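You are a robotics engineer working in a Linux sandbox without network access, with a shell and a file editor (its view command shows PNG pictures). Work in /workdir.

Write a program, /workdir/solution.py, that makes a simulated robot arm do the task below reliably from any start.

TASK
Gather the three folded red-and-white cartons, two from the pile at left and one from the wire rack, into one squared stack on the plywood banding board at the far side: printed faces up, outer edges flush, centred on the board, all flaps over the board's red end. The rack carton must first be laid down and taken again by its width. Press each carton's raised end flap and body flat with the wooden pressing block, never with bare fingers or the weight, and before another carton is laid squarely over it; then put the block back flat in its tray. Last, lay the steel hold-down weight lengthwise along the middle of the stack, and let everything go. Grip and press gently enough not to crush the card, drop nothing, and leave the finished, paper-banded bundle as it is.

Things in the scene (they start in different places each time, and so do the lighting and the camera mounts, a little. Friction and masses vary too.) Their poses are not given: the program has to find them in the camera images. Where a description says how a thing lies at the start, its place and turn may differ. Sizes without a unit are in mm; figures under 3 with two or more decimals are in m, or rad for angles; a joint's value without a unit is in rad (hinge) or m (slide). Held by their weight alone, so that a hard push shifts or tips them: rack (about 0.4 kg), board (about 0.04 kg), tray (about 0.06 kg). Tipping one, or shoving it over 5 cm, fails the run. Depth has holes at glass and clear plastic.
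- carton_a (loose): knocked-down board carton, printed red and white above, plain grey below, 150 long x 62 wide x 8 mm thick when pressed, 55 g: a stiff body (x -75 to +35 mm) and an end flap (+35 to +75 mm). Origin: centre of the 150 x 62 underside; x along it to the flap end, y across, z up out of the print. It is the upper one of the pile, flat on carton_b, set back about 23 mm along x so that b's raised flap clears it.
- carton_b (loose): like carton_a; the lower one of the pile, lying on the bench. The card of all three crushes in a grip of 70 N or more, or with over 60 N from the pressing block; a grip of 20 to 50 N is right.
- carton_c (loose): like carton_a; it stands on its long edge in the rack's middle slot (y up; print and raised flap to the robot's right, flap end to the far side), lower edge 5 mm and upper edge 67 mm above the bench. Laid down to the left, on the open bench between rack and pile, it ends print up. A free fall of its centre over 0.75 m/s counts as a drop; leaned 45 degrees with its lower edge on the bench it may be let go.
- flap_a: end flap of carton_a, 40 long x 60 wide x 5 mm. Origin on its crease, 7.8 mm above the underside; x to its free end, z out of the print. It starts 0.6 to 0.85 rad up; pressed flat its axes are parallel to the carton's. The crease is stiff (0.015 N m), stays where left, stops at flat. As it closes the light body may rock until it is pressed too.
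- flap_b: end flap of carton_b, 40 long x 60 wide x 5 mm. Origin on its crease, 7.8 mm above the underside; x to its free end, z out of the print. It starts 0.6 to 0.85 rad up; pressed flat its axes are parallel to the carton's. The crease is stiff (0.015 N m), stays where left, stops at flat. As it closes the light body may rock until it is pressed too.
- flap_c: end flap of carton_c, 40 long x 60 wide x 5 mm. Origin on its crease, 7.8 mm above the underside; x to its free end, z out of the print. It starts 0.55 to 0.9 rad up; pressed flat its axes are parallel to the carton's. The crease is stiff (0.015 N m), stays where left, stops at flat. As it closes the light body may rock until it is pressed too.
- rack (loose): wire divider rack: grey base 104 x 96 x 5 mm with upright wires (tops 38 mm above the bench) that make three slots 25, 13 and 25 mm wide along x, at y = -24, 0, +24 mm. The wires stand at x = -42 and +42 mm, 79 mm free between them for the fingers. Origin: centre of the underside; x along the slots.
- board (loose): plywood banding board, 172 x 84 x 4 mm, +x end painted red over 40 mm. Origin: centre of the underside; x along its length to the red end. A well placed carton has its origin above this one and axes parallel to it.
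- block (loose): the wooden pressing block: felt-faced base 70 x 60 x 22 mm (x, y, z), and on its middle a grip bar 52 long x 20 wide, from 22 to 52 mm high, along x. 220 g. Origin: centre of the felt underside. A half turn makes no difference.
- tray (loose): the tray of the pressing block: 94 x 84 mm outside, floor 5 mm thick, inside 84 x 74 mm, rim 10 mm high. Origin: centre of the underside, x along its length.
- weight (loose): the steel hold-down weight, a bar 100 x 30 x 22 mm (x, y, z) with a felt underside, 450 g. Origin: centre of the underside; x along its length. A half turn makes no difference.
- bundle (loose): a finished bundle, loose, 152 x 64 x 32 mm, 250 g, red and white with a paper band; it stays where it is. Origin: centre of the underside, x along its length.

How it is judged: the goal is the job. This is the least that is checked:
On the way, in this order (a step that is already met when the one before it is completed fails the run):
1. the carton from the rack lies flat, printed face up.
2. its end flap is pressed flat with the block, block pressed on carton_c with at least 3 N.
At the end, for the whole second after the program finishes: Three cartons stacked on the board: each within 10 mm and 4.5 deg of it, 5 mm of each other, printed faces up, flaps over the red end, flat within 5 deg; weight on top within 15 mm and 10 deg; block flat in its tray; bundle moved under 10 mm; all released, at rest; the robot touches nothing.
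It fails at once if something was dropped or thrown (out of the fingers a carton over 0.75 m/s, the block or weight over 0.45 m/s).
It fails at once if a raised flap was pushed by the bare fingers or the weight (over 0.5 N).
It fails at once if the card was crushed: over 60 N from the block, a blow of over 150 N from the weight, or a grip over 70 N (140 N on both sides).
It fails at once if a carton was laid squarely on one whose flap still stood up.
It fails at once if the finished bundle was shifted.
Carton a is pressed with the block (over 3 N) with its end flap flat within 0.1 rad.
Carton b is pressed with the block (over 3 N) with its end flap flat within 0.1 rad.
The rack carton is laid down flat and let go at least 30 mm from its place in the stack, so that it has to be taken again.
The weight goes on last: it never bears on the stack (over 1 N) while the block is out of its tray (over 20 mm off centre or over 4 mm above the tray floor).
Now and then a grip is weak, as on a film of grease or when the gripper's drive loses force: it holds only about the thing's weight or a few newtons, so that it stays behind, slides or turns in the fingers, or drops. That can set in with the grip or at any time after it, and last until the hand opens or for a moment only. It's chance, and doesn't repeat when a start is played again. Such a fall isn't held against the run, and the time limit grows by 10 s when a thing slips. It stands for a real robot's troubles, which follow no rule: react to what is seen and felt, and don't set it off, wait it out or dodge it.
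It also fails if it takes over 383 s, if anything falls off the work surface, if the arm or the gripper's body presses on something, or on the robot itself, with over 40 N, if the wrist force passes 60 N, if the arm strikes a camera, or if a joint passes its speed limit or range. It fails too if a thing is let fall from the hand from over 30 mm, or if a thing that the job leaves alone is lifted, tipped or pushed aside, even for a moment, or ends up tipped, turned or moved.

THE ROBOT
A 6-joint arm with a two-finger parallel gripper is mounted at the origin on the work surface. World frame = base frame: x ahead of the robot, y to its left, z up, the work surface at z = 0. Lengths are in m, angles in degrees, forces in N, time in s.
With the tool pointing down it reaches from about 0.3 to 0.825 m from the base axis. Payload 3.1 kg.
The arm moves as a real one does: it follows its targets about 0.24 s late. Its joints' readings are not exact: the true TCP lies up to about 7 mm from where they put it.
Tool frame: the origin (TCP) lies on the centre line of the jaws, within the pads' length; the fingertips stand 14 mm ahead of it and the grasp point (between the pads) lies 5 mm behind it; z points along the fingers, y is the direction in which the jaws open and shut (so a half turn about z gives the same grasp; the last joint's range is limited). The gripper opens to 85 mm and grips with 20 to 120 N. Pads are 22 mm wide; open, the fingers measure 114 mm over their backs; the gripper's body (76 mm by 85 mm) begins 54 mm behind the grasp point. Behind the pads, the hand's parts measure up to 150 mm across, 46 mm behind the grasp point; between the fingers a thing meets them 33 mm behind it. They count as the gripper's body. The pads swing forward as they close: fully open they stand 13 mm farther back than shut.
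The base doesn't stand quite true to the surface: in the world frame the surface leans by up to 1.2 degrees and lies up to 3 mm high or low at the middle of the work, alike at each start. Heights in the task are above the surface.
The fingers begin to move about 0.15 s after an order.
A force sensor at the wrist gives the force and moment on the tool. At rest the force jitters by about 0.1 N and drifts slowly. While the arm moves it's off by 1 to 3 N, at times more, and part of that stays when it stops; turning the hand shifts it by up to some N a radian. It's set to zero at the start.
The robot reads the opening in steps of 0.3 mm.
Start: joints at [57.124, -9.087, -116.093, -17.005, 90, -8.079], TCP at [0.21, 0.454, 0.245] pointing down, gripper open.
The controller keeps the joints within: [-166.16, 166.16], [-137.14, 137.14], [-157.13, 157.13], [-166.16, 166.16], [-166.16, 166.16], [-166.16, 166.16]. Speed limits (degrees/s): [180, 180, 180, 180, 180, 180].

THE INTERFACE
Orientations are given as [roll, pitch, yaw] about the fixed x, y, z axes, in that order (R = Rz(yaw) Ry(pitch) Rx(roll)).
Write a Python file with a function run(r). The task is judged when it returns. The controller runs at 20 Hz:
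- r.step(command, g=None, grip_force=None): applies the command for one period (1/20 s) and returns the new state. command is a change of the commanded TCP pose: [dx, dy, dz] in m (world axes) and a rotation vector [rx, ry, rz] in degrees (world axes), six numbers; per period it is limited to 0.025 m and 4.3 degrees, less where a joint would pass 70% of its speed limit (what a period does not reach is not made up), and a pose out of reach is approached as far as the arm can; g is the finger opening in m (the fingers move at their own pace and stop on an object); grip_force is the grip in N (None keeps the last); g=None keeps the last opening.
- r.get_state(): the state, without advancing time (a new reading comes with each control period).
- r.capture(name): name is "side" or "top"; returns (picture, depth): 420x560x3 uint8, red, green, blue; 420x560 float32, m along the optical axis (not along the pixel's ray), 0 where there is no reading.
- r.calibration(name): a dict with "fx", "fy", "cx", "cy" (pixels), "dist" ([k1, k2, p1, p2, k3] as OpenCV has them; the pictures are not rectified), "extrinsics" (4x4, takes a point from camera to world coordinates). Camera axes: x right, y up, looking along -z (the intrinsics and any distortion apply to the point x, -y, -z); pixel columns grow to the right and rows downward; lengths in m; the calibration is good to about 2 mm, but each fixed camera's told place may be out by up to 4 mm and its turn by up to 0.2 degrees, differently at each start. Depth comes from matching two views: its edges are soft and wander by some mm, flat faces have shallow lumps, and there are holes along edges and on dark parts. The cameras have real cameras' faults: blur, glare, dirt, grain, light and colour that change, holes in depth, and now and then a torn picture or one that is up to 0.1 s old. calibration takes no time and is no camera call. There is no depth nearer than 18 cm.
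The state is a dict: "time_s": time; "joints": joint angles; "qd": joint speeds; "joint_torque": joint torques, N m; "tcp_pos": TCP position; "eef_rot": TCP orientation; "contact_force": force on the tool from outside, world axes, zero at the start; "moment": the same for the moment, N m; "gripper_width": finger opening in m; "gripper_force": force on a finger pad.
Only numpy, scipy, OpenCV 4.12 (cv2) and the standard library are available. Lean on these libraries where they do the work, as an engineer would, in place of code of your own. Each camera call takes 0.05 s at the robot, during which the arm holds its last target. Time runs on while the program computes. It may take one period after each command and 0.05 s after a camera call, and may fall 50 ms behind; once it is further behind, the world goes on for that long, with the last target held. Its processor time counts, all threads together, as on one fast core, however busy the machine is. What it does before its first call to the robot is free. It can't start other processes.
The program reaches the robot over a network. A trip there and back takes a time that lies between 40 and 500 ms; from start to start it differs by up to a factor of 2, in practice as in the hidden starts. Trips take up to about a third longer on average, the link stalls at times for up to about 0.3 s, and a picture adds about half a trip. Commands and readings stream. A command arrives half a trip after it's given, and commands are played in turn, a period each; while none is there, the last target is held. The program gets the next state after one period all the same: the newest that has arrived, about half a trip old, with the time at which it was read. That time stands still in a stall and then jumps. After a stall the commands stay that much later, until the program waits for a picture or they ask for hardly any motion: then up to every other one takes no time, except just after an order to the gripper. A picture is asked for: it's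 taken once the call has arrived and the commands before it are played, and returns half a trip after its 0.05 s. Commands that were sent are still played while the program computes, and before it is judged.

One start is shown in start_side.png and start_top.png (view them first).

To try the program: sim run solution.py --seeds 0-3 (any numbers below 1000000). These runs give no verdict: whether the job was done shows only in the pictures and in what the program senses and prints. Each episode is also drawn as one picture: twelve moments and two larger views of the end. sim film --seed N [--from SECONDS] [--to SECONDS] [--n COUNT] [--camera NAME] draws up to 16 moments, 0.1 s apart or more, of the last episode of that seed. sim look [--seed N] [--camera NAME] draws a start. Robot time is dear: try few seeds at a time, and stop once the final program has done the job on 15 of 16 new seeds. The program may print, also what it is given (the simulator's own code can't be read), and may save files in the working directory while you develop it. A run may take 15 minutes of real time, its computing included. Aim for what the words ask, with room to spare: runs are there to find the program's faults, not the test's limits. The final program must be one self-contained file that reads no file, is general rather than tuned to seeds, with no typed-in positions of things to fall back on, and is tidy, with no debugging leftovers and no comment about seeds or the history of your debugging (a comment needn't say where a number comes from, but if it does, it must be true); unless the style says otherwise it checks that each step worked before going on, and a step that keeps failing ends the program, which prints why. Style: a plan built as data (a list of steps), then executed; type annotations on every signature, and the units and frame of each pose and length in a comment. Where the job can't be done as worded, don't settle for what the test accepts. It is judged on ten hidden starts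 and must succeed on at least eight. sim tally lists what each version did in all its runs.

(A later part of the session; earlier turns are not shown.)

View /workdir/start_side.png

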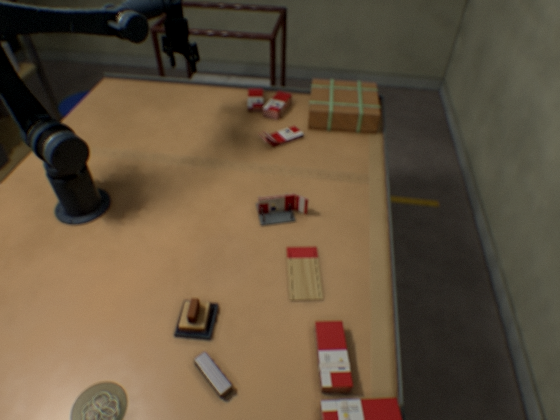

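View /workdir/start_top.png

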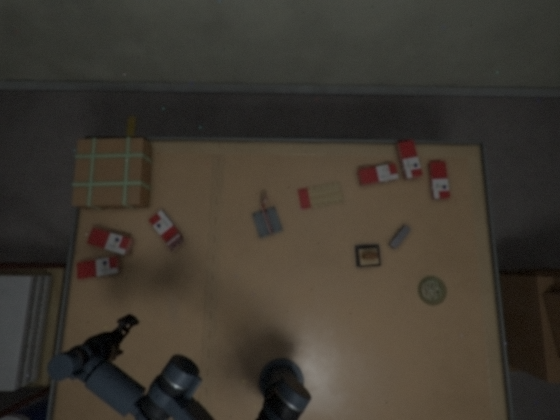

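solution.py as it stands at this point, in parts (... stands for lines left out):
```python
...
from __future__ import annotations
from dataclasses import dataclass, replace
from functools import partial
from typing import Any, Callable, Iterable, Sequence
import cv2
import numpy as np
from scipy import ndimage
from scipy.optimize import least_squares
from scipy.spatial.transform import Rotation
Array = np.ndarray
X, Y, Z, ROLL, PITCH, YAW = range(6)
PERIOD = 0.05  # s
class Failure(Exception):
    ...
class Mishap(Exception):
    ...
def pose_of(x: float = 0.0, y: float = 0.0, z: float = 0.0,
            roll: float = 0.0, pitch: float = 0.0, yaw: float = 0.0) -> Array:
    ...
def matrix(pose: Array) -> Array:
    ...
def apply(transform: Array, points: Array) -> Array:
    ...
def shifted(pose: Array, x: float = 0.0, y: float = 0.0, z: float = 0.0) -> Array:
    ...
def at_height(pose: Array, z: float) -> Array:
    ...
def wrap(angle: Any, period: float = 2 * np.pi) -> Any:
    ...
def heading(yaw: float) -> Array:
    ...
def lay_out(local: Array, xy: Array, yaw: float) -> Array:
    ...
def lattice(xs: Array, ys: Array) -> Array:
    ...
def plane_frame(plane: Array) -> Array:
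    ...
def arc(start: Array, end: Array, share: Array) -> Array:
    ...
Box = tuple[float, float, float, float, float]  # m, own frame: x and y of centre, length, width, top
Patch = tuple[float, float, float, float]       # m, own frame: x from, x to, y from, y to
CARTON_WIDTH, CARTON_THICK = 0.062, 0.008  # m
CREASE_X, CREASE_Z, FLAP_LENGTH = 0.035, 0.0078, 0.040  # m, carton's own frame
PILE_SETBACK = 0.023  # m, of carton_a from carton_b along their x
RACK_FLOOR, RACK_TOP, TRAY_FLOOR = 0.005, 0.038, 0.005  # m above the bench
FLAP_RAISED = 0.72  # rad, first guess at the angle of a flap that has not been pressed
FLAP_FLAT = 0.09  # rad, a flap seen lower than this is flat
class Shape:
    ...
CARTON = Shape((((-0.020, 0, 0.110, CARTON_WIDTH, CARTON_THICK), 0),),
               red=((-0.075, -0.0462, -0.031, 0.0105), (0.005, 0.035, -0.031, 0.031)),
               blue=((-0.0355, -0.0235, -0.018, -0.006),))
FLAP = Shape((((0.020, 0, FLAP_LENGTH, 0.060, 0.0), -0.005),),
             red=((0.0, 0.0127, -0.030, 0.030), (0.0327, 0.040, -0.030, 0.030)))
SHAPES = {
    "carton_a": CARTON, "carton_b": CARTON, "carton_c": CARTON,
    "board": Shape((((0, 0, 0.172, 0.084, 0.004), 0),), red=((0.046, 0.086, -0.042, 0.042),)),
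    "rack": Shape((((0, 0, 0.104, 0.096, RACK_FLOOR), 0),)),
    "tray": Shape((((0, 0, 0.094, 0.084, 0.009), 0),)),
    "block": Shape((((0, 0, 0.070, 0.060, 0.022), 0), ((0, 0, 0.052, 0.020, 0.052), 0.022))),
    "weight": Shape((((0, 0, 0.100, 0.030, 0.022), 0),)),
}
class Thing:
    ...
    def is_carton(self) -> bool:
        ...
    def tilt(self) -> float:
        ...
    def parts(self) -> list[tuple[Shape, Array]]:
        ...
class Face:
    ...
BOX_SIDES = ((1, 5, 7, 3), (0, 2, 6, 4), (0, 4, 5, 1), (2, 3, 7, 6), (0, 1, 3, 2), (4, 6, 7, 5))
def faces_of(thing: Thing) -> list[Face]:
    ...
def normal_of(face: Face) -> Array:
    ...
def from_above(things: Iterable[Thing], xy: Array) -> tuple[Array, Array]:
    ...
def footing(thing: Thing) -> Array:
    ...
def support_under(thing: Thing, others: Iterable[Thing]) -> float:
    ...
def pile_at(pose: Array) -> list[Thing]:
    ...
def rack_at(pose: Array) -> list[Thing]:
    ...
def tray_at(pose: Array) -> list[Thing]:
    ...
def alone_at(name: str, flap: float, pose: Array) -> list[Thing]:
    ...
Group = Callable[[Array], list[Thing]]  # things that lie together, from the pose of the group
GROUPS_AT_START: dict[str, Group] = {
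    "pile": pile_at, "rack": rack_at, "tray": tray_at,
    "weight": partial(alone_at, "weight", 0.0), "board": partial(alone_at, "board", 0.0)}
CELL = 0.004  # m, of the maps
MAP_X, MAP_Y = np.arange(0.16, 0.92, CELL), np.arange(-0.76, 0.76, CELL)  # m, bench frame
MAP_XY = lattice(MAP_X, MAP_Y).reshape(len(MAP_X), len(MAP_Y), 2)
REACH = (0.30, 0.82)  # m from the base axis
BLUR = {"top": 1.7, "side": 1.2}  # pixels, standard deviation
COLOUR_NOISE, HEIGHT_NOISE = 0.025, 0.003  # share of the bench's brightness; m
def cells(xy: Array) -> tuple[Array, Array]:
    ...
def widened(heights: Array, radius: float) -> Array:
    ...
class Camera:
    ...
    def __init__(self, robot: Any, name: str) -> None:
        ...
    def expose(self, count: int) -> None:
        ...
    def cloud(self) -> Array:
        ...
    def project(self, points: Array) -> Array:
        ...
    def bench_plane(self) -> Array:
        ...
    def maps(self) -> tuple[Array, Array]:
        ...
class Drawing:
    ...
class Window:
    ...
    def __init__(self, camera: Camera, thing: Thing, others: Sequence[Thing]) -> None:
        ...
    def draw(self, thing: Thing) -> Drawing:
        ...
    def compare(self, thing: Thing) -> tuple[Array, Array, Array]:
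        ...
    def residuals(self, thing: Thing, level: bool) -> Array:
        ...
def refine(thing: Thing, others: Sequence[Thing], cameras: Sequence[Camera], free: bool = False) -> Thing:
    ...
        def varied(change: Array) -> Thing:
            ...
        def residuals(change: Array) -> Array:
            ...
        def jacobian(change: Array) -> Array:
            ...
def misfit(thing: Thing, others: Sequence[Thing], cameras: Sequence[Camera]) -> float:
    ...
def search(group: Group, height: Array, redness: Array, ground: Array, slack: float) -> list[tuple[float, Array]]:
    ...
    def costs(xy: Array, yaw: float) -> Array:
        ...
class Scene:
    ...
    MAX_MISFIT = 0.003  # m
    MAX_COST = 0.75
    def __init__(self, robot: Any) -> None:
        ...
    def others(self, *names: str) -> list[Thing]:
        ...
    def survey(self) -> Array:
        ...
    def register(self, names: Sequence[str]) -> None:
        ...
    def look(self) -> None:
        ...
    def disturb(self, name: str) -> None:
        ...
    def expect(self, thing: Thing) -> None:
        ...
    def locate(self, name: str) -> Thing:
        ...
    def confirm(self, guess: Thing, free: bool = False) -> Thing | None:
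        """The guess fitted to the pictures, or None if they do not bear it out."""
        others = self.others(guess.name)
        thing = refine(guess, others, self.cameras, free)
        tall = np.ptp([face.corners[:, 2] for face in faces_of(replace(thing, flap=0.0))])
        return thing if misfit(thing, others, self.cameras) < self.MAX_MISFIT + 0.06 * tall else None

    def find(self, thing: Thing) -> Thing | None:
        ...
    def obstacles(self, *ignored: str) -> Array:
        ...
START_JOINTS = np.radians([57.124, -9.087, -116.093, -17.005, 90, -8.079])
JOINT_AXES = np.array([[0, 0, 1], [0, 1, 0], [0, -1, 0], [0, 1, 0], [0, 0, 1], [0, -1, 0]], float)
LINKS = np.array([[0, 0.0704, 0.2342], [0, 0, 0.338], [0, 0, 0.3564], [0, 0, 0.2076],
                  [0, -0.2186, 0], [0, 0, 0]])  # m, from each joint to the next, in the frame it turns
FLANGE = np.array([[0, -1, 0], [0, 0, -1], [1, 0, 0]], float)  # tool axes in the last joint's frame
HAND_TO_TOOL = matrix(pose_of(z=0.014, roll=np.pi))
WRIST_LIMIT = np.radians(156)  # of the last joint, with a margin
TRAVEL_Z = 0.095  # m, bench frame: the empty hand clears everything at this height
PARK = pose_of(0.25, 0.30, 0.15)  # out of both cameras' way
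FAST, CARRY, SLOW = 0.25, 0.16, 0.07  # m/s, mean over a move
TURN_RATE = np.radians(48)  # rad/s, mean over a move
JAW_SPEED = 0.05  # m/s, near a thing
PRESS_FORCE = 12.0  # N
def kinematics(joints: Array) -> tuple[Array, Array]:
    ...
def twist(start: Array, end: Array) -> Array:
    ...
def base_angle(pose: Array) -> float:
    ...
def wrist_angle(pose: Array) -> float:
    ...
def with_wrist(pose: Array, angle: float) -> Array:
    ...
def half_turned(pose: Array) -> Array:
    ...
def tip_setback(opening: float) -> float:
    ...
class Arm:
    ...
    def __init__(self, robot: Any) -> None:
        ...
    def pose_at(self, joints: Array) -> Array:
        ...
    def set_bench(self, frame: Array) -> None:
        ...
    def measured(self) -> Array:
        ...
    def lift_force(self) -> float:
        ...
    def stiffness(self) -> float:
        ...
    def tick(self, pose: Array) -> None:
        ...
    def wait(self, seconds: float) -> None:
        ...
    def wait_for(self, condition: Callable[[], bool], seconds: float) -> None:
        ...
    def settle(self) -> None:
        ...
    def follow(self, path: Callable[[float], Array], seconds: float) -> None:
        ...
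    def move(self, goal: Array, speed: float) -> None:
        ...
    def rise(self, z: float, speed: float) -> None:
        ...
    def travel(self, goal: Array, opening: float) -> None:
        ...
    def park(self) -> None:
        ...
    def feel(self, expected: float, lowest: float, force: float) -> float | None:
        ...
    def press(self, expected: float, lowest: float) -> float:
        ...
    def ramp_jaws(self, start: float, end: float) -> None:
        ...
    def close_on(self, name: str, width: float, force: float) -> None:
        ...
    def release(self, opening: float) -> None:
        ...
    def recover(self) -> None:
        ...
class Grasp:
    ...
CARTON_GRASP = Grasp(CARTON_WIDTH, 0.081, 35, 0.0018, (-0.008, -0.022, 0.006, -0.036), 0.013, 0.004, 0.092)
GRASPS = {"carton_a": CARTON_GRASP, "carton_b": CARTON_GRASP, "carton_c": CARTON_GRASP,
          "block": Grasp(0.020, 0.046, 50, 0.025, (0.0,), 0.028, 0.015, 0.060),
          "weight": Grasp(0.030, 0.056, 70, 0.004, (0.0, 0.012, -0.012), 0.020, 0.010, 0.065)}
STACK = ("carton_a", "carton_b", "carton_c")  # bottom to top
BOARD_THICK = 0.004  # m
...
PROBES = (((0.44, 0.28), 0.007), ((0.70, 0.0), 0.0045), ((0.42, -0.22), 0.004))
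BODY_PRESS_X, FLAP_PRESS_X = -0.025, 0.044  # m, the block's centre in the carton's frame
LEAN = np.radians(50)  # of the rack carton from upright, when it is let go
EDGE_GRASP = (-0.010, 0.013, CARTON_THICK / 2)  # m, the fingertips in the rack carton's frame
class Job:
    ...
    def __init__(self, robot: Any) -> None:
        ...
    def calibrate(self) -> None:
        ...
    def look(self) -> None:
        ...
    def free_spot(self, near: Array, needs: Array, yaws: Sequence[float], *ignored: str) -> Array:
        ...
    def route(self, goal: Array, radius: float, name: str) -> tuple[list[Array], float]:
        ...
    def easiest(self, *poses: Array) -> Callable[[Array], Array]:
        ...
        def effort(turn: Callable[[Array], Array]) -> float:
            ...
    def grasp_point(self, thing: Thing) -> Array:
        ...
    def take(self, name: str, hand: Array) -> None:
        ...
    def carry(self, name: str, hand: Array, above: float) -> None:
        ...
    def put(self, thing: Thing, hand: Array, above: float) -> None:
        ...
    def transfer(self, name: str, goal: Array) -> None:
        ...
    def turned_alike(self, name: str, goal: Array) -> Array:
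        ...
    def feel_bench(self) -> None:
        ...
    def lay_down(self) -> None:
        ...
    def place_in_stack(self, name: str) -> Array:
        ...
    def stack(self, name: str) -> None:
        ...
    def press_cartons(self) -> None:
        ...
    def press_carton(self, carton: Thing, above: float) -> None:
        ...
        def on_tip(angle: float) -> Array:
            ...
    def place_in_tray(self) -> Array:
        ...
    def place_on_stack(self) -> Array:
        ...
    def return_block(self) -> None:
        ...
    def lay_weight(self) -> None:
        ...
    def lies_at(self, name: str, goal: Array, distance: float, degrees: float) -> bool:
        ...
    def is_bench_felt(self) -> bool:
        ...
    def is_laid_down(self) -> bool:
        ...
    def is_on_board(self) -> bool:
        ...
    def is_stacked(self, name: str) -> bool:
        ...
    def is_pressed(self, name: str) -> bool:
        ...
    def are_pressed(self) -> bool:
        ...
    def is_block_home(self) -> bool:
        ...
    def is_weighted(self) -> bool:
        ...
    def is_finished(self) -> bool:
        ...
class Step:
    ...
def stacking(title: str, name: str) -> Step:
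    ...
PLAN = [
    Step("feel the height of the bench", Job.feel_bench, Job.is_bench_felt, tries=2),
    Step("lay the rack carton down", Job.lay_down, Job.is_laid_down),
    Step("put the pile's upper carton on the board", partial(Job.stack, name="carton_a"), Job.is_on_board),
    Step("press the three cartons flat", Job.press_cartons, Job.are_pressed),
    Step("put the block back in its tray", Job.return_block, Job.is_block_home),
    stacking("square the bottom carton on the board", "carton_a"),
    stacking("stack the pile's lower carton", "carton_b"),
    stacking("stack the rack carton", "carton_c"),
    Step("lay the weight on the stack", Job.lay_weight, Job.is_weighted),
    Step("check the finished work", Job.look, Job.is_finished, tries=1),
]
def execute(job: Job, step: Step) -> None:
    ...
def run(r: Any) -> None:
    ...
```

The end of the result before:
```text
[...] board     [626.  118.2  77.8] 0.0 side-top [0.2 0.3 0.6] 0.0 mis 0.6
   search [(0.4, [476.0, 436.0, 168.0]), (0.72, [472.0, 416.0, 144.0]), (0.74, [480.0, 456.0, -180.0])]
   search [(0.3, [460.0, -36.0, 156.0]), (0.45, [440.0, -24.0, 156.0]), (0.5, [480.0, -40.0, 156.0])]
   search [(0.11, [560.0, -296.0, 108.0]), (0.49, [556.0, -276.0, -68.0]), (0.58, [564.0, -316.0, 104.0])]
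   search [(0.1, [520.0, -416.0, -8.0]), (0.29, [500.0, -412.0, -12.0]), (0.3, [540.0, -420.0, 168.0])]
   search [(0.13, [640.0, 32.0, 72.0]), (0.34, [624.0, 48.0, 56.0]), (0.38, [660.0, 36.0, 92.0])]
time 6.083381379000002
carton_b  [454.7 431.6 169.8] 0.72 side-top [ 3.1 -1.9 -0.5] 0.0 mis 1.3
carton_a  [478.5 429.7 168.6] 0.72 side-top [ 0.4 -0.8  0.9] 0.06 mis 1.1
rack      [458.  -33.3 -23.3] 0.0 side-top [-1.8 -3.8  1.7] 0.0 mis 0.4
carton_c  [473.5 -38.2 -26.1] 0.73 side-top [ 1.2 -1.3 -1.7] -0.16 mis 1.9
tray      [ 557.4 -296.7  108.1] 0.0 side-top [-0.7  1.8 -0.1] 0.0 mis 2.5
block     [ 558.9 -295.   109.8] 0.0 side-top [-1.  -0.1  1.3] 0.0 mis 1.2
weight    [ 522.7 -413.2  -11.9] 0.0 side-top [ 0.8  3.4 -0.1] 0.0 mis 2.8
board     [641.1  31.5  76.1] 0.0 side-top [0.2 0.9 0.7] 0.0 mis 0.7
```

```bash
cd /workdir; sed -i 's/self.MAX_MISFIT + 0.06 \* tall/self.MAX_MISFIT + 0.09 * tall/' solution.py; python3 mk.py; sim run dbg.py --seeds 10-13 > o1.txt 2>&1; grep -v "done:" o1.txt | cut -c1-130
```

```text
seed 10: ran (295.98 s, 4.44 s of it while the program computed)
  peaks (forces smoothed over 0.04 s; joint_speed as a share of its limit): {'wrist_N': 27.03, 'joint_speed': 0.44}
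  printed:
      bias [0. 0.] plane [-13.8  -7.6  13.6]
      18 feel 8.1s dz=-9.5 None
      bias [0. 0.] plane [-13.8  -7.6  11.1]
      26 feel 3.3s dz=-3.5 None
      bias [0. 0.] plane [-12.6  -9.5  11.1]
      34 feel 4.5s dz=-3.4 None
      bias [0. 0.] plane [-14.1 -10.5  12.1]
      49 feel 5.5s dz=-0.3 carton_c
      53 carton_c [460.9 102.2   1.    2.5   0.1   3.1] d=[ 0.9 -7.8 -0.4] flap 0.77 mis 0.7
      69 feel 6.3s dz=3.3 carton_c
      72 carton_c [460.4 108.4   0.    0.    0.    2.8] d=[ 0.4 -1.6 -0.6] flap 0.79 mis 1.6
      72 carton_a [545.6 350.3   8.    0.    0.  104.6] d=[-0.  -0.1  0. ] flap 0.72 mis 1.2
      72 board [656.1  38.2   0.    0.    0.  105.6] d=[0.2 0.1 0.1] flap 0.00 mis 0.6
      88 feel 4.7s dz=0.8 carton_a
      92 carton_a [652.   39.3   4.    0.    0.  104.6] d=[-4.1  1.1 -1. ] flap 0.69 mis 0.8
      bias [3.1 0.9] plane [-14.1 -10.5  12.1]
      92 board [657.6  37.4   0.    0.    0.  105.9] d=[ 1.5 -0.8  0.4] flap 0.00 mis 1.1
      92 block [ 470.9 -278.     5.     0.     0.   -86.5] d=[0.3 0.  0.2] flap 0.00 mis 1.2
      92 carton_b [538.9 374.5   0.    0.    0.  101.3] d=[-2.3 -1.3 -2.5] flap 0.75 mis 1.2
      92 carton_c [460.4 108.6   0.    0.    0.    3. ] d=[-0.   0.1  0.1] flap 0.79 mis 1.3
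      92 tray [ 468.7 -279.4    0.     0.     0.   -85.3] d=[-0.2 -0.1  0.1] flap 0.00 mis 3.0
      114 feel 8.6s dz=0.5 block
      120 feel 2.3s dz=0.0 block
      132 feel 8.8s dz=0.6 block
      138 feel 2.6s dz=-0.1 block
      157 feel 14.8s dz=1.0 block
      164 feel 3.4s dz=-0.6 block
      180 feel 10.9s dz=0.8 block
      185 block [ 468.4 -280.4    5.     0.     0.   -85. ] d=[-0.2 -0.9  0.3] flap 0.00 mis 1.3
      185 carton_a [651.6  39.    4.    0.    0.  105. ] d=[-0.4 -0.3  0.4] flap 0.04 mis 0.7
      185 carton_b [537.3 373.3   0.    0.    0.  101.7] d=[-1.6 -1.2  0.4] flap 0.01 mis 1.1
      185 carton_c [460.1 108.5   0.    0.    0.    2.7] d=[-0.3 -0.  -0.3] flap 0.01 mis 1.2
      185 tray [ 468.6 -279.5    0.     0.     0.   -85.3] d=[-0. -0.  0.] flap 0.00 mis 1.5
      185 board [657.5  36.9   0.    0.    0.  106.4] d=[-0.1 -0.5  0.4] flap 0.00 mis 0.9
      200 feel 5.2s dz=0.7 carton_a
      205 carton_a [657.   36.1   4.    0.    0.  106.1] d=[-0.4 -0.8 -0.3] flap 0.04 mis 0.7
      bias [3.4 1. ] plane [-14.1 -10.5  12.1]
      205 board [656.4  37.1   0.    0.    0.  106. ] d=[-1.1  0.2 -0.3] flap 0.00 mis 1.3
      205 carton_b [537.3 373.2   0.    0.    0.  101.7] d=[-0. -0.  0.] flap 0.02 mis 1.2
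      221 feel 5.0s dz=0.8 carton_b
      225 carton_b [656.4  38.4  12.    0.    0.  105.7] d=[-0.6  2.3 -0.3] flap 0.03 mis 0.9
      bias [3.5 0.9] plane [-14.1 -10.5  12.1]
      240 feel 5.2s dz=0.7 carton_b
      245 carton_b [657.1  35.4  12.    0.    0.  105.9] d=[ 0.1 -0.7 -0.1] flap 0.03 mis 0.5
      bias [3.5 1. ] plane [-14.1 -10.5  12.1]
      245 carton_c [460.1 108.4   0.    0.    0.    2.6] d=[ 0.  -0.1 -0.1] flap 0.02 mis 1.2
      261 feel 4.8s dz=0.5 carton_c
      265 carton_c [657.6  34.3  20.    0.    0.  105.8] d=[ 0.5 -1.5 -0.2] flap 0.03 mis 0.7
      bias [3.2 2. ] plane [-14.1 -10.5  12.1]
      265 weight [ 581.6 -366.2    0.     0.     0.  -101.9] d=[-0. -0.  0.] flap 0.00 mis 1.2
      287 feel 7.0s dz=1.0 weight
      291 weight [660.   31.3  28.    0.    0.  -74.7] d=[ 2.4 -2.9 -0.5] flap 0.00 mis 1.3
      291 carton_c [657.3  33.2  20.    0.    0.  105.9] d=[-0.2 -1.1  0.1] flap 0.04 mis 0.6
      291 tray [ 468.7 -279.5    0.     0.     0.   -85.5] d=[ 0.1 -0.  -0.2] flap 0.00 mis 1.6
      291 block [ 468.8 -280.4    5.     0.     0.   -85.2] d=[ 0.4 -0.  -0.2] flap 0.00 mis 1.2
    peakF [26, 16, 27, 5, 10, 11, 8, 7, 9, 7, 10, 9, 7, 10, 10, 10, 9, 9] grip 39
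    d/run_44769.pkl
seed 11: ran (284.01 s, 4.39 s of it while the program computed)
  peaks (forces smoothed over 0.04 s; joint_speed as a share of its limit): {'wrist_N': 24.99, 'joint_speed': 0.51}
  printed:
      bias [0. 0.] plane [-14.2  -9.8  14.8]
      17 feel 8.1s dz=-9.9 None
      bias [0. 0.] plane [-14.2  -9.8  11.9]
      24 feel 3.2s dz=-4.3 None
      bias [0. 0.] plane [-13.8 -10.   11.9]
      32 feel 3.6s dz=-3.9 None
      bias [0. 0.] plane [-14.  -10.3  12. ]
      45 feel 4.4s dz=-1.0 carton_c
      49 carton_c [545.2 101.    0.    0.    0.  -20. ] d=[-4.8 -9.  -1.3] flap 0.60 mis 1.5
      49 carton_a [436.9 216.1   8.    0.    0.   59.8] d=[-0.   0.  -0.1] flap 0.70 mis 0.7
      49 board [666.2 -70.9   0.    0.    0.   89.1] d=[-0.3 -0.2 -0. ] flap 0.00 mis 0.4
      66 feel 4.1s dz=0.7 carton_a
      71 carton_a [662.4 -67.6   4.    0.    0.   88.9] d=[-3.8  3.3 -0.2] flap 0.68 mis 1.1
      bias [ 3.8 -1. ] plane [-14.  -10.3  12. ]
      71 board [667.6 -71.4   0.    0.    0.   89.6] d=[ 1.3 -0.5  0.4] flap 0.00 mis 0.7
      71 block [ 402.8 -187.3    5.     0.     0.   105.7] d=[-0.1 -0.4  0.7] flap 0.00 mis 1.0
      71 carton_b [447.8 235.4   0.    0.    0.   59.2] d=[-0.7  0.8 -0.6] flap 0.86 mis 0.9
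      71 carton_c [545.2 100.9   0.    0.    0.  -20. ] d=[ 0.1 -0.1  0. ] flap 0.61 mis 1.4
      71 tray [ 403.3 -191.     0.     0.     0.   104.2] d=[-0.1 -0.   0. ] flap 0.00 mis 1.1
      91 feel 7.4s dz=0.1 block
      96 feel 2.0s dz=0.0 block
      112 feel 11.3s dz=0.5 block
      119 feel 3.0s dz=-0.4 block
      132 feel 9.8s dz=0.1 block
      138 feel 2.3s dz=-0.0 block
      156 feel 12.6s dz=0.2 block
      160 block [ 403.7 -191.2    5.     0.     0.   104.5] d=[ 0.5 -0.2  0.2] flap 0.00 mis 1.2
      160 carton_a [661.9 -67.6   4.    0.    0.   89.3] d=[-0.5 -0.   0.4] flap 0.01 mis 0.9
      160 carton_b [444.  233.8   0.    0.    0.   59.2] d=[-3.8 -1.6  0. ] flap 0.01 mis 0.6
      160 carton_c [545.  100.9   0.    0.    0.  -20.1] d=[-0.2 -0.1 -0.1] flap 0.01 mis 1.0
      160 tray [ 403.6 -191.1    0.     0.     0.   104.2] d=[ 0.4 -0.1 -0. ] flap 0.00 mis 1.8
      160 board [667.2 -71.8   0.    0.    0.   89.9] d=[-0.4 -0.4  0.4] flap 0.00 mis 0.7
      175 feel 4.6s dz=0.7 carton_a
      179 carton_a [667.1 -72.3   4.    0.    0.   89.6] d=[-0.1 -0.4 -0.3] flap 0.01 mis 1.0
      bias [ 3.9 -1. ] plane [-14.  -10.3  12. ]
      179 board [667.3 -71.3   0.    0.    0.   91.2] d=[0.2 0.6 1.2] flap 0.00 mis 0.5
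      194 feel 4.8s dz=0.7 carton_a
      198 carton_a [667.3 -71.2   4.    0.    0.   90.9] d=[-0.   0.1 -0.2] flap 0.01 mis 0.8
      bias [ 3.9 -1. ] plane [-14.  -10.3  12. ]
      198 board [666.6 -71.    0.    0.    0.   91.3] d=[-0.7  0.3  0.1] flap 0.00 mis 0.6
      198 carton_b [444.1 233.7   0.    0.    0.   59.1] d=[ 0.1 -0.1 -0.1] flap 0.01 mis 1.0
      214 feel 5.2s dz=-1.9 carton_b
      219 carton_b [666.4 -70.3  12.    0.    0.   90.8] d=[-0.9  0.9 -0.5] flap 0.01 mis 0.6
      bias [ 4.4 -1.5] plane [-14.  -10.3  12. ]
      219 carton_c [545.1 100.6   0.    0.    0.  -20. ] d=[ 0.  -0.2  0.1] flap 0.02 mis 0.7
      235 feel 4.2s dz=0.6 carton_c
      239 carton_c [667.5 -75.7  20.    0.    0.   90.9] d=[ 0.6 -5.  -0.4] flap 0.00 mis 0.8
      bias [4.1 1.7] plane [-14.  -10.3  12. ]
      253 feel 4.3s dz=0.7 carton_c
      257 carton_c [667.  -70.8  20.    0.    0.   91.2] d=[ 0.1 -0.1 -0.1] flap 0.02 mis 0.6
      bias [4.  1.7] plane [-14.  -10.3  12. ]
      257 weight [ 514.8 -268.5    0.     0.     0.    70.8] d=[-0. -0.  0.] flap 0.00 mis 2.4
      275 feel 5.4s dz=0.4 weight
      279 weight [668.8 -72.5  28.    0.    0.   90.9] d=[ 1.8 -1.7 -0.3] flap 0.00 mis 1.0
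      279 carton_c [666.6 -71.2  20.    0.    0.   91.7] d=[-0.4 -0.4  0.5] flap -0.00 mis 1.2
      279 tray [ 403.6 -190.8    0.     0.     0.   104.1] d=[ 0.   0.3 -0.1] flap 0.00 mis 1.6
      279 block [ 404.2 -191.3    5.     0.     0.   104.9] d=[ 0.5 -0.1  0.4] flap 0.00 mis 1.1
    peakF [23, 19, 26, 7, 10, 7, 7, 8, 7, 8, 7, 8, 10, 10, 5, 9, 10, 8] grip 38
    d/run_41908.pkl
seed 12: ran (255.67 s, 4.65 s of it while the program computed)
  peaks (forces smoothed over 0.04 s; joint_speed as a share of its limit): {'wrist_N': 23.25, 'joint_speed': 0.5}
  printed:
      bias [0. 0.] plane [-12.1  -9.1   9.2]
      15 feel 4.8s dz=-5.4 None
      bias [0. 0.] plane [-12.1  -9.1  10.8]
      22 feel 3.5s dz=-4.6 None
      bias [0. 0.] plane [-12.2  -9.   10.8]
      29 feel 3.4s dz=-3.3 None
      bias [0. 0.] plane [-13.7 -10.3  11.8]
      44 feel 5.4s dz=-0.4 carton_c
      48 carton_c [450.7 134.    0.    0.    0.    7.2] d=[ 0.7 -6.  -0.1] flap 0.77 mis 1.2
      48 carton_a [ 428.8  444.6    8.     0.     0.  -101.3] d=[-0.  -0.1  0.1] flap 0.80 mis 1.8
      48 board [664.4 119.3   0.    0.    0.  102.7] d=[ 0.  -0.   0.1] flap 0.00 mis 0.8
      64 feel 4.4s dz=1.0 carton_a
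      69 carton_a [659.3 114.8   4.    0.    0.  102.2] d=[-5.2 -4.4 -0.4] flap 0.87 mis 1.3
      bias [4.9 1.7] plane [-13.7 -10.3  11.8]
      69 board [666.1 120.1   0.    0.    0.  103.5] d=[1.7 0.8 0.8] flap 0.00 mis 1.1
      83 feel 4.7s dz=0.7 carton_a
      87 carton_a [665.5 119.8   4.    0.    0.  103.2] d=[-0.7 -0.2 -0.2] flap 0.88 mis 1.2
      bias [5.3 1.7] plane [-13.7 -10.3  11.8]
      87 board [664.9 119.6   0.    0.    0.  103. ] d=[-1.3 -0.5 -0.5] flap 0.00 mis 1.7
      87 block [ 600.1 -285.2    5.     0.     0.   104.5] d=[ 0.1 -0.  -0.1] flap 0.00 mis 1.6
      87 carton_b [419.5 421.7   0.    0.    0.  -99.4] d=[-3.5  2.1  1.9] flap 0.62 mis 1.2
      87 carton_c [450.7 134.    0.    0.    0.    7.2] d=[-0. -0.  0.] flap 0.77 mis 1.0
      87 tray [ 596.8 -284.6    0.     0.     0.   107.1] d=[-0.   0.1  0. ] flap 0.00 mis 1.8
      108 feel 7.5s dz=0.4 block
      114 feel 2.1s dz=-0.0 block
      126 feel 8.8s dz=0.5 block
      132 feel 2.1s dz=0.3 block
      151 feel 14.4s dz=0.6 block
      157 feel 2.9s dz=0.0 block
      170 feel 7.9s dz=0.3 block
      175 block [ 597.1 -285.4    5.     0.     0.   107.1] d=[ 0.2 -0.8 -0. ] flap 0.00 mis 1.5
      175 carton_a [665.1 120.2   4.    0.    0.  103.7] d=[-0.3  0.4  0.5] flap 0.03 mis 1.0
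      175 carton_b [418.  420.1   0.    0.    0.  -99.3] d=[-1.5 -1.6  0.1] flap 0.07 mis 0.7
      175 carton_c [450.8 134.    0.    0.    0.    7.1] d=[ 0.1 -0.  -0.1] flap 0.03 mis 0.7
      175 tray [ 596.9 -284.7    0.     0.     0.   107. ] d=[ 0.1 -0.1 -0.1] flap 0.00 mis 1.7
      175 board [664.2 118.1   0.    0.    0.  102.5] d=[-0.7 -1.5 -0.4] flap 0.00 mis 0.9
      193 feel 5.2s dz=1.1 carton_b
      197 carton_b [665.1 120.3  12.    0.    0.  102.4] d=[-0.   0.1 -0.1] flap 0.03 mis 1.3
      bias [5.3 1.7] plane [-13.7 -10.3  11.8]
      197 carton_c [450.8 134.    0.    0.    0.    7.1] d=[0. 0. 0.] flap 0.03 mis 0.8
      205 s  mishap: carton_c slipped out of the fingers
      208 carton_c [450.6 134.5   0.    0.    0.    6.6] d=[-0.2  0.6 -0.4] flap 0.02 mis 1.0
      208 carton_b [665.1 120.4  12.    0.    0.  102.4] d=[ 0.  0. -0.] flap 0.03 mis 1.4
      224 feel 4.8s dz=0.5 carton_c
      228 carton_c [664.6 121.4  20.    0.    0.  102.5] d=[-0.5  1.2 -0.1] flap 0.01 mis 1.2
      bias [5.7 1.4] plane [-13.7 -10.3  11.8]
      228 weight [ 432.5 -196.8    0.     0.     0.  -121.2] d=[ 0.2  0.2 -0.1] flap 0.00 mis 2.0
      247 feel 5.8s dz=0.5 weight
      251 weight [665.8 119.   28.    0.    0.  -77.9] d=[ 1.1 -2.4 -0.4] flap 0.00 mis 1.5
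      251 carton_c [664.9 121.4  20.    0.    0.  102.5] d=[ 0.3 -0.   0. ] flap -0.02 mis 1.1
      251 tray [ 596.9 -284.7    0.     0.     0.   107. ] d=[-0.  -0.1 -0. ] flap 0.00 mis 1.9
      251 block [ 597.  -285.5    5.     0.     0.   107.2] d=[-0.1 -0.1  0.1] flap 0.00 mis 1.8
    peakF [23, 18, 24, 6, 9, 10, 7, 6, 7, 7, 10, 7, 7, 9, 9, 7] grip 38
    d/run_43146.pkl
seed 13: ran (317.4 s, 6.67 s of it while the program computed)
  peaks (forces smoothed over 0.04 s; joint_speed as a share of its limit): {'wrist_N': 27.74, 'joint_speed': 0.5}
  printed:
      bias [0. 0.] plane [-13.5 -10.4  11.2]
      18 feel 6.4s dz=-6.4 None
      bias [0. 0.] plane [-13.5 -10.4  11.8]
      26 feel 4.3s dz=-4.6 None
      bias [0. 0.] plane [-13.6 -10.2  11.8]
      34 feel 4.9s dz=-3.8 None
      bias [0. 0.] plane [-14.1 -10.6  12.1]
      50 feel 6.1s dz=0.1 carton_c
      54 carton_c [389.2  85.9   0.8   3.    0.2   3.1] d=[-0.8 -4.1  0.1] flap 0.90 mis 1.0
      70 feel 7.3s dz=3.3 carton_c
      73 carton_c [390.3  91.6   0.    0.    0.    3. ] d=[ 0.3  1.6 -0. ] flap 0.90 mis 1.7
      73 carton_a [490.7 254.8   8.    0.    0.   93.1] d=[-0.1 -0.   0. ] flap 0.74 mis 0.7
      73 board [693.9  37.3   0.    0.    0.   91.4] d=[-0.1  0.  -0.1] flap 0.00 mis 0.6
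      88 feel 4.7s dz=0.8 carton_a
      93 carton_a [690.6  37.6   4.    0.    0.   90.3] d=[-3.3  0.3 -1.1] flap 0.68 mis 0.8
      bias [2.8 0.1] plane [-14.1 -10.6  12.1]
      93 board [693.6  37.5   0.    0.    0.   91. ] d=[-0.3  0.2 -0.4] flap 0.00 mis 2.0
      93 block [ 441.5 -262.7    5.     0.     0.    95.6] d=[ 0.1  0.1 -0. ] flap 0.00 mis 1.5
      93 carton_b [484.4 278.    0.    0.    0.   92.3] d=[-2.   1.1 -0.4] flap 0.65 mis 1.0
      93 carton_c [390.3  91.6   0.    0.    0.    2.9] d=[ 0.  0. -0.] flap 0.89 mis 1.5
      93 tray [ 441.9 -265.7    0.     0.     0.    95.2] d=[ 0.2 -0.  -0. ] flap 0.00 mis 0.8
      113 feel 6.9s dz=4.0 block
    the block has shifted in the fingers: taking it afresh
      119 feel 1.0s dz=0.3 block
      123 s  mishap: the block met no resistance
      128 feel 3.7s dz=34.2 None
      132 block [693.6   9.8  12.    0.    0.  -89.4] d=[252.1 272.5 174.9] flap 0.00 mis 1.3
      132 carton_a [692.9  37.4   4.    0.    0.   90.8] d=[ 2.3 -0.1  0.5] flap 0.66 mis 1.5
      132 carton_b [484.3 278.    0.    0.    0.   92.3] d=[-0.  0.  0.] flap 0.63 mis 0.4
      132 carton_c [390.3  91.6   0.    0.    0.    3. ] d=[-0.  0.  0.] flap 0.90 mis 1.9
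      132 tray [ 441.6 -265.5    0.     0.     0.    95.1] d=[-0.3  0.2 -0.1] flap 0.00 mis 2.6
      151 feel 8.0s dz=0.3 block
      157 feel 2.2s dz=0.1 block
      171 feel 10.7s dz=0.4 block
      178 feel 2.8s dz=-0.1 block
      199 feel 17.8s dz=0.9 block
      206 feel 3.4s dz=-0.5 block
      223 feel 11.7s dz=0.6 block
      228 block [ 441.7 -264.1    5.     0.     0.   -85.5] d=[ 0.1  1.4 -0.5] flap 0.00 mis 1.2
      228 carton_a [690.   37.3   4.    0.    0.   90.9] d=[-2.9 -0.1  0. ] flap 0.01 mis 0.6
      228 carton_b [483.1 277.3   0.    0.    0.   92.4] d=[-1.2 -0.7  0.1] flap 0.01 mis 0.8
      228 carton_c [389.1  91.4   0.    0.    0.    2.8] d=[-1.2 -0.2 -0.1] flap -0.00 mis 1.3
      228 tray [ 442.1 -265.7    0.     0.     0.    95.1] d=[ 0.5 -0.2  0. ] flap 0.00 mis 0.8
      228 board [693.2  36.8   0.    0.    0.   91.1] d=[-0.4 -0.7  0.1] flap 0.00 mis 0.2
      243 feel 5.0s dz=0.7 carton_a
      247 carton_a [692.7  36.7   4.    0.    0.   90.8] d=[-0.5 -0.1 -0.3] flap 0.00 mis 0.7
      bias [3.1 0.1] plane [-14.1 -10.6  12.1]
      247 board [692.3  36.4   0.    0.    0.   91.5] d=[-0.8 -0.4  0.3] flap 0.00 mis 0.6
      247 carton_b [483.1 277.2   0.    0.    0.   92.4] d=[ 0.  -0.1  0. ] flap 0.02 mis 0.7
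      263 feel 4.3s dz=0.6 carton_b
      267 carton_b [692.4  36.9  12.    0.    0.   91.3] d=[-0.3  0.3 -0.1] flap 0.01 mis 0.5
      bias [3.2 0.1] plane [-14.1 -10.6  12.1]
      267 carton_c [389.1  91.4   0.    0.    0.    2.9] d=[0. 0. 0.] flap -0.01 mis 1.1
      282 feel 4.4s dz=0.6 carton_c
      287 carton_c [692.5  37.9  20.    0.    0.   91.9] d=[0.  1.1 0.4] flap -0.00 mis 0.5
      bias [ 3.3 -0.9] plane [-14.1 -10.6  12.1]
      287 weight [ 574.5 -364.7    0.     0.     0.   -93.9] d=[-0.   0.1 -0. ] flap 0.00 mis 1.5
      308 feel 5.9s dz=0.8 weight
      312 weight [693.5  33.7  28.    0.    0.  -87.9] d=[ 0.9 -4.3  0.2] flap 0.00 mis 1.1
      312 carton_c [692.6  37.3  20.    0.    0.   92.1] d=[ 0.1 -0.7  0.3] flap -0.01 mis 0.9
      312 tray [ 442.2 -265.7    0.     0.     0.    95.1] d=[ 0.1 -0.1 -0. ] flap 0.00 mis 0.8
      312 block [ 442.  -264.1    5.     0.     0.   -85.4] d=[ 0.3 -0.1  0.1] flap 0.00 mis 1.0
    peakF [20, 24, 27, 6, 9, 11, 11, 6, 14, 7, 7, 9, 8, 9, 9, 7, 10, 9, 9, 8] grip 39
    d/run_44528.pkl
seed 10 drawn, picture: /workdir/pics/film_17_10.png
seed 11 drawn, picture: /workdir/pics/film_17_11.png
seed 12 drawn, picture: /workdir/pics/film_17_12.png
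seed 13 drawn, picture: /workdir/pics/film_17_13.png
4 run
```

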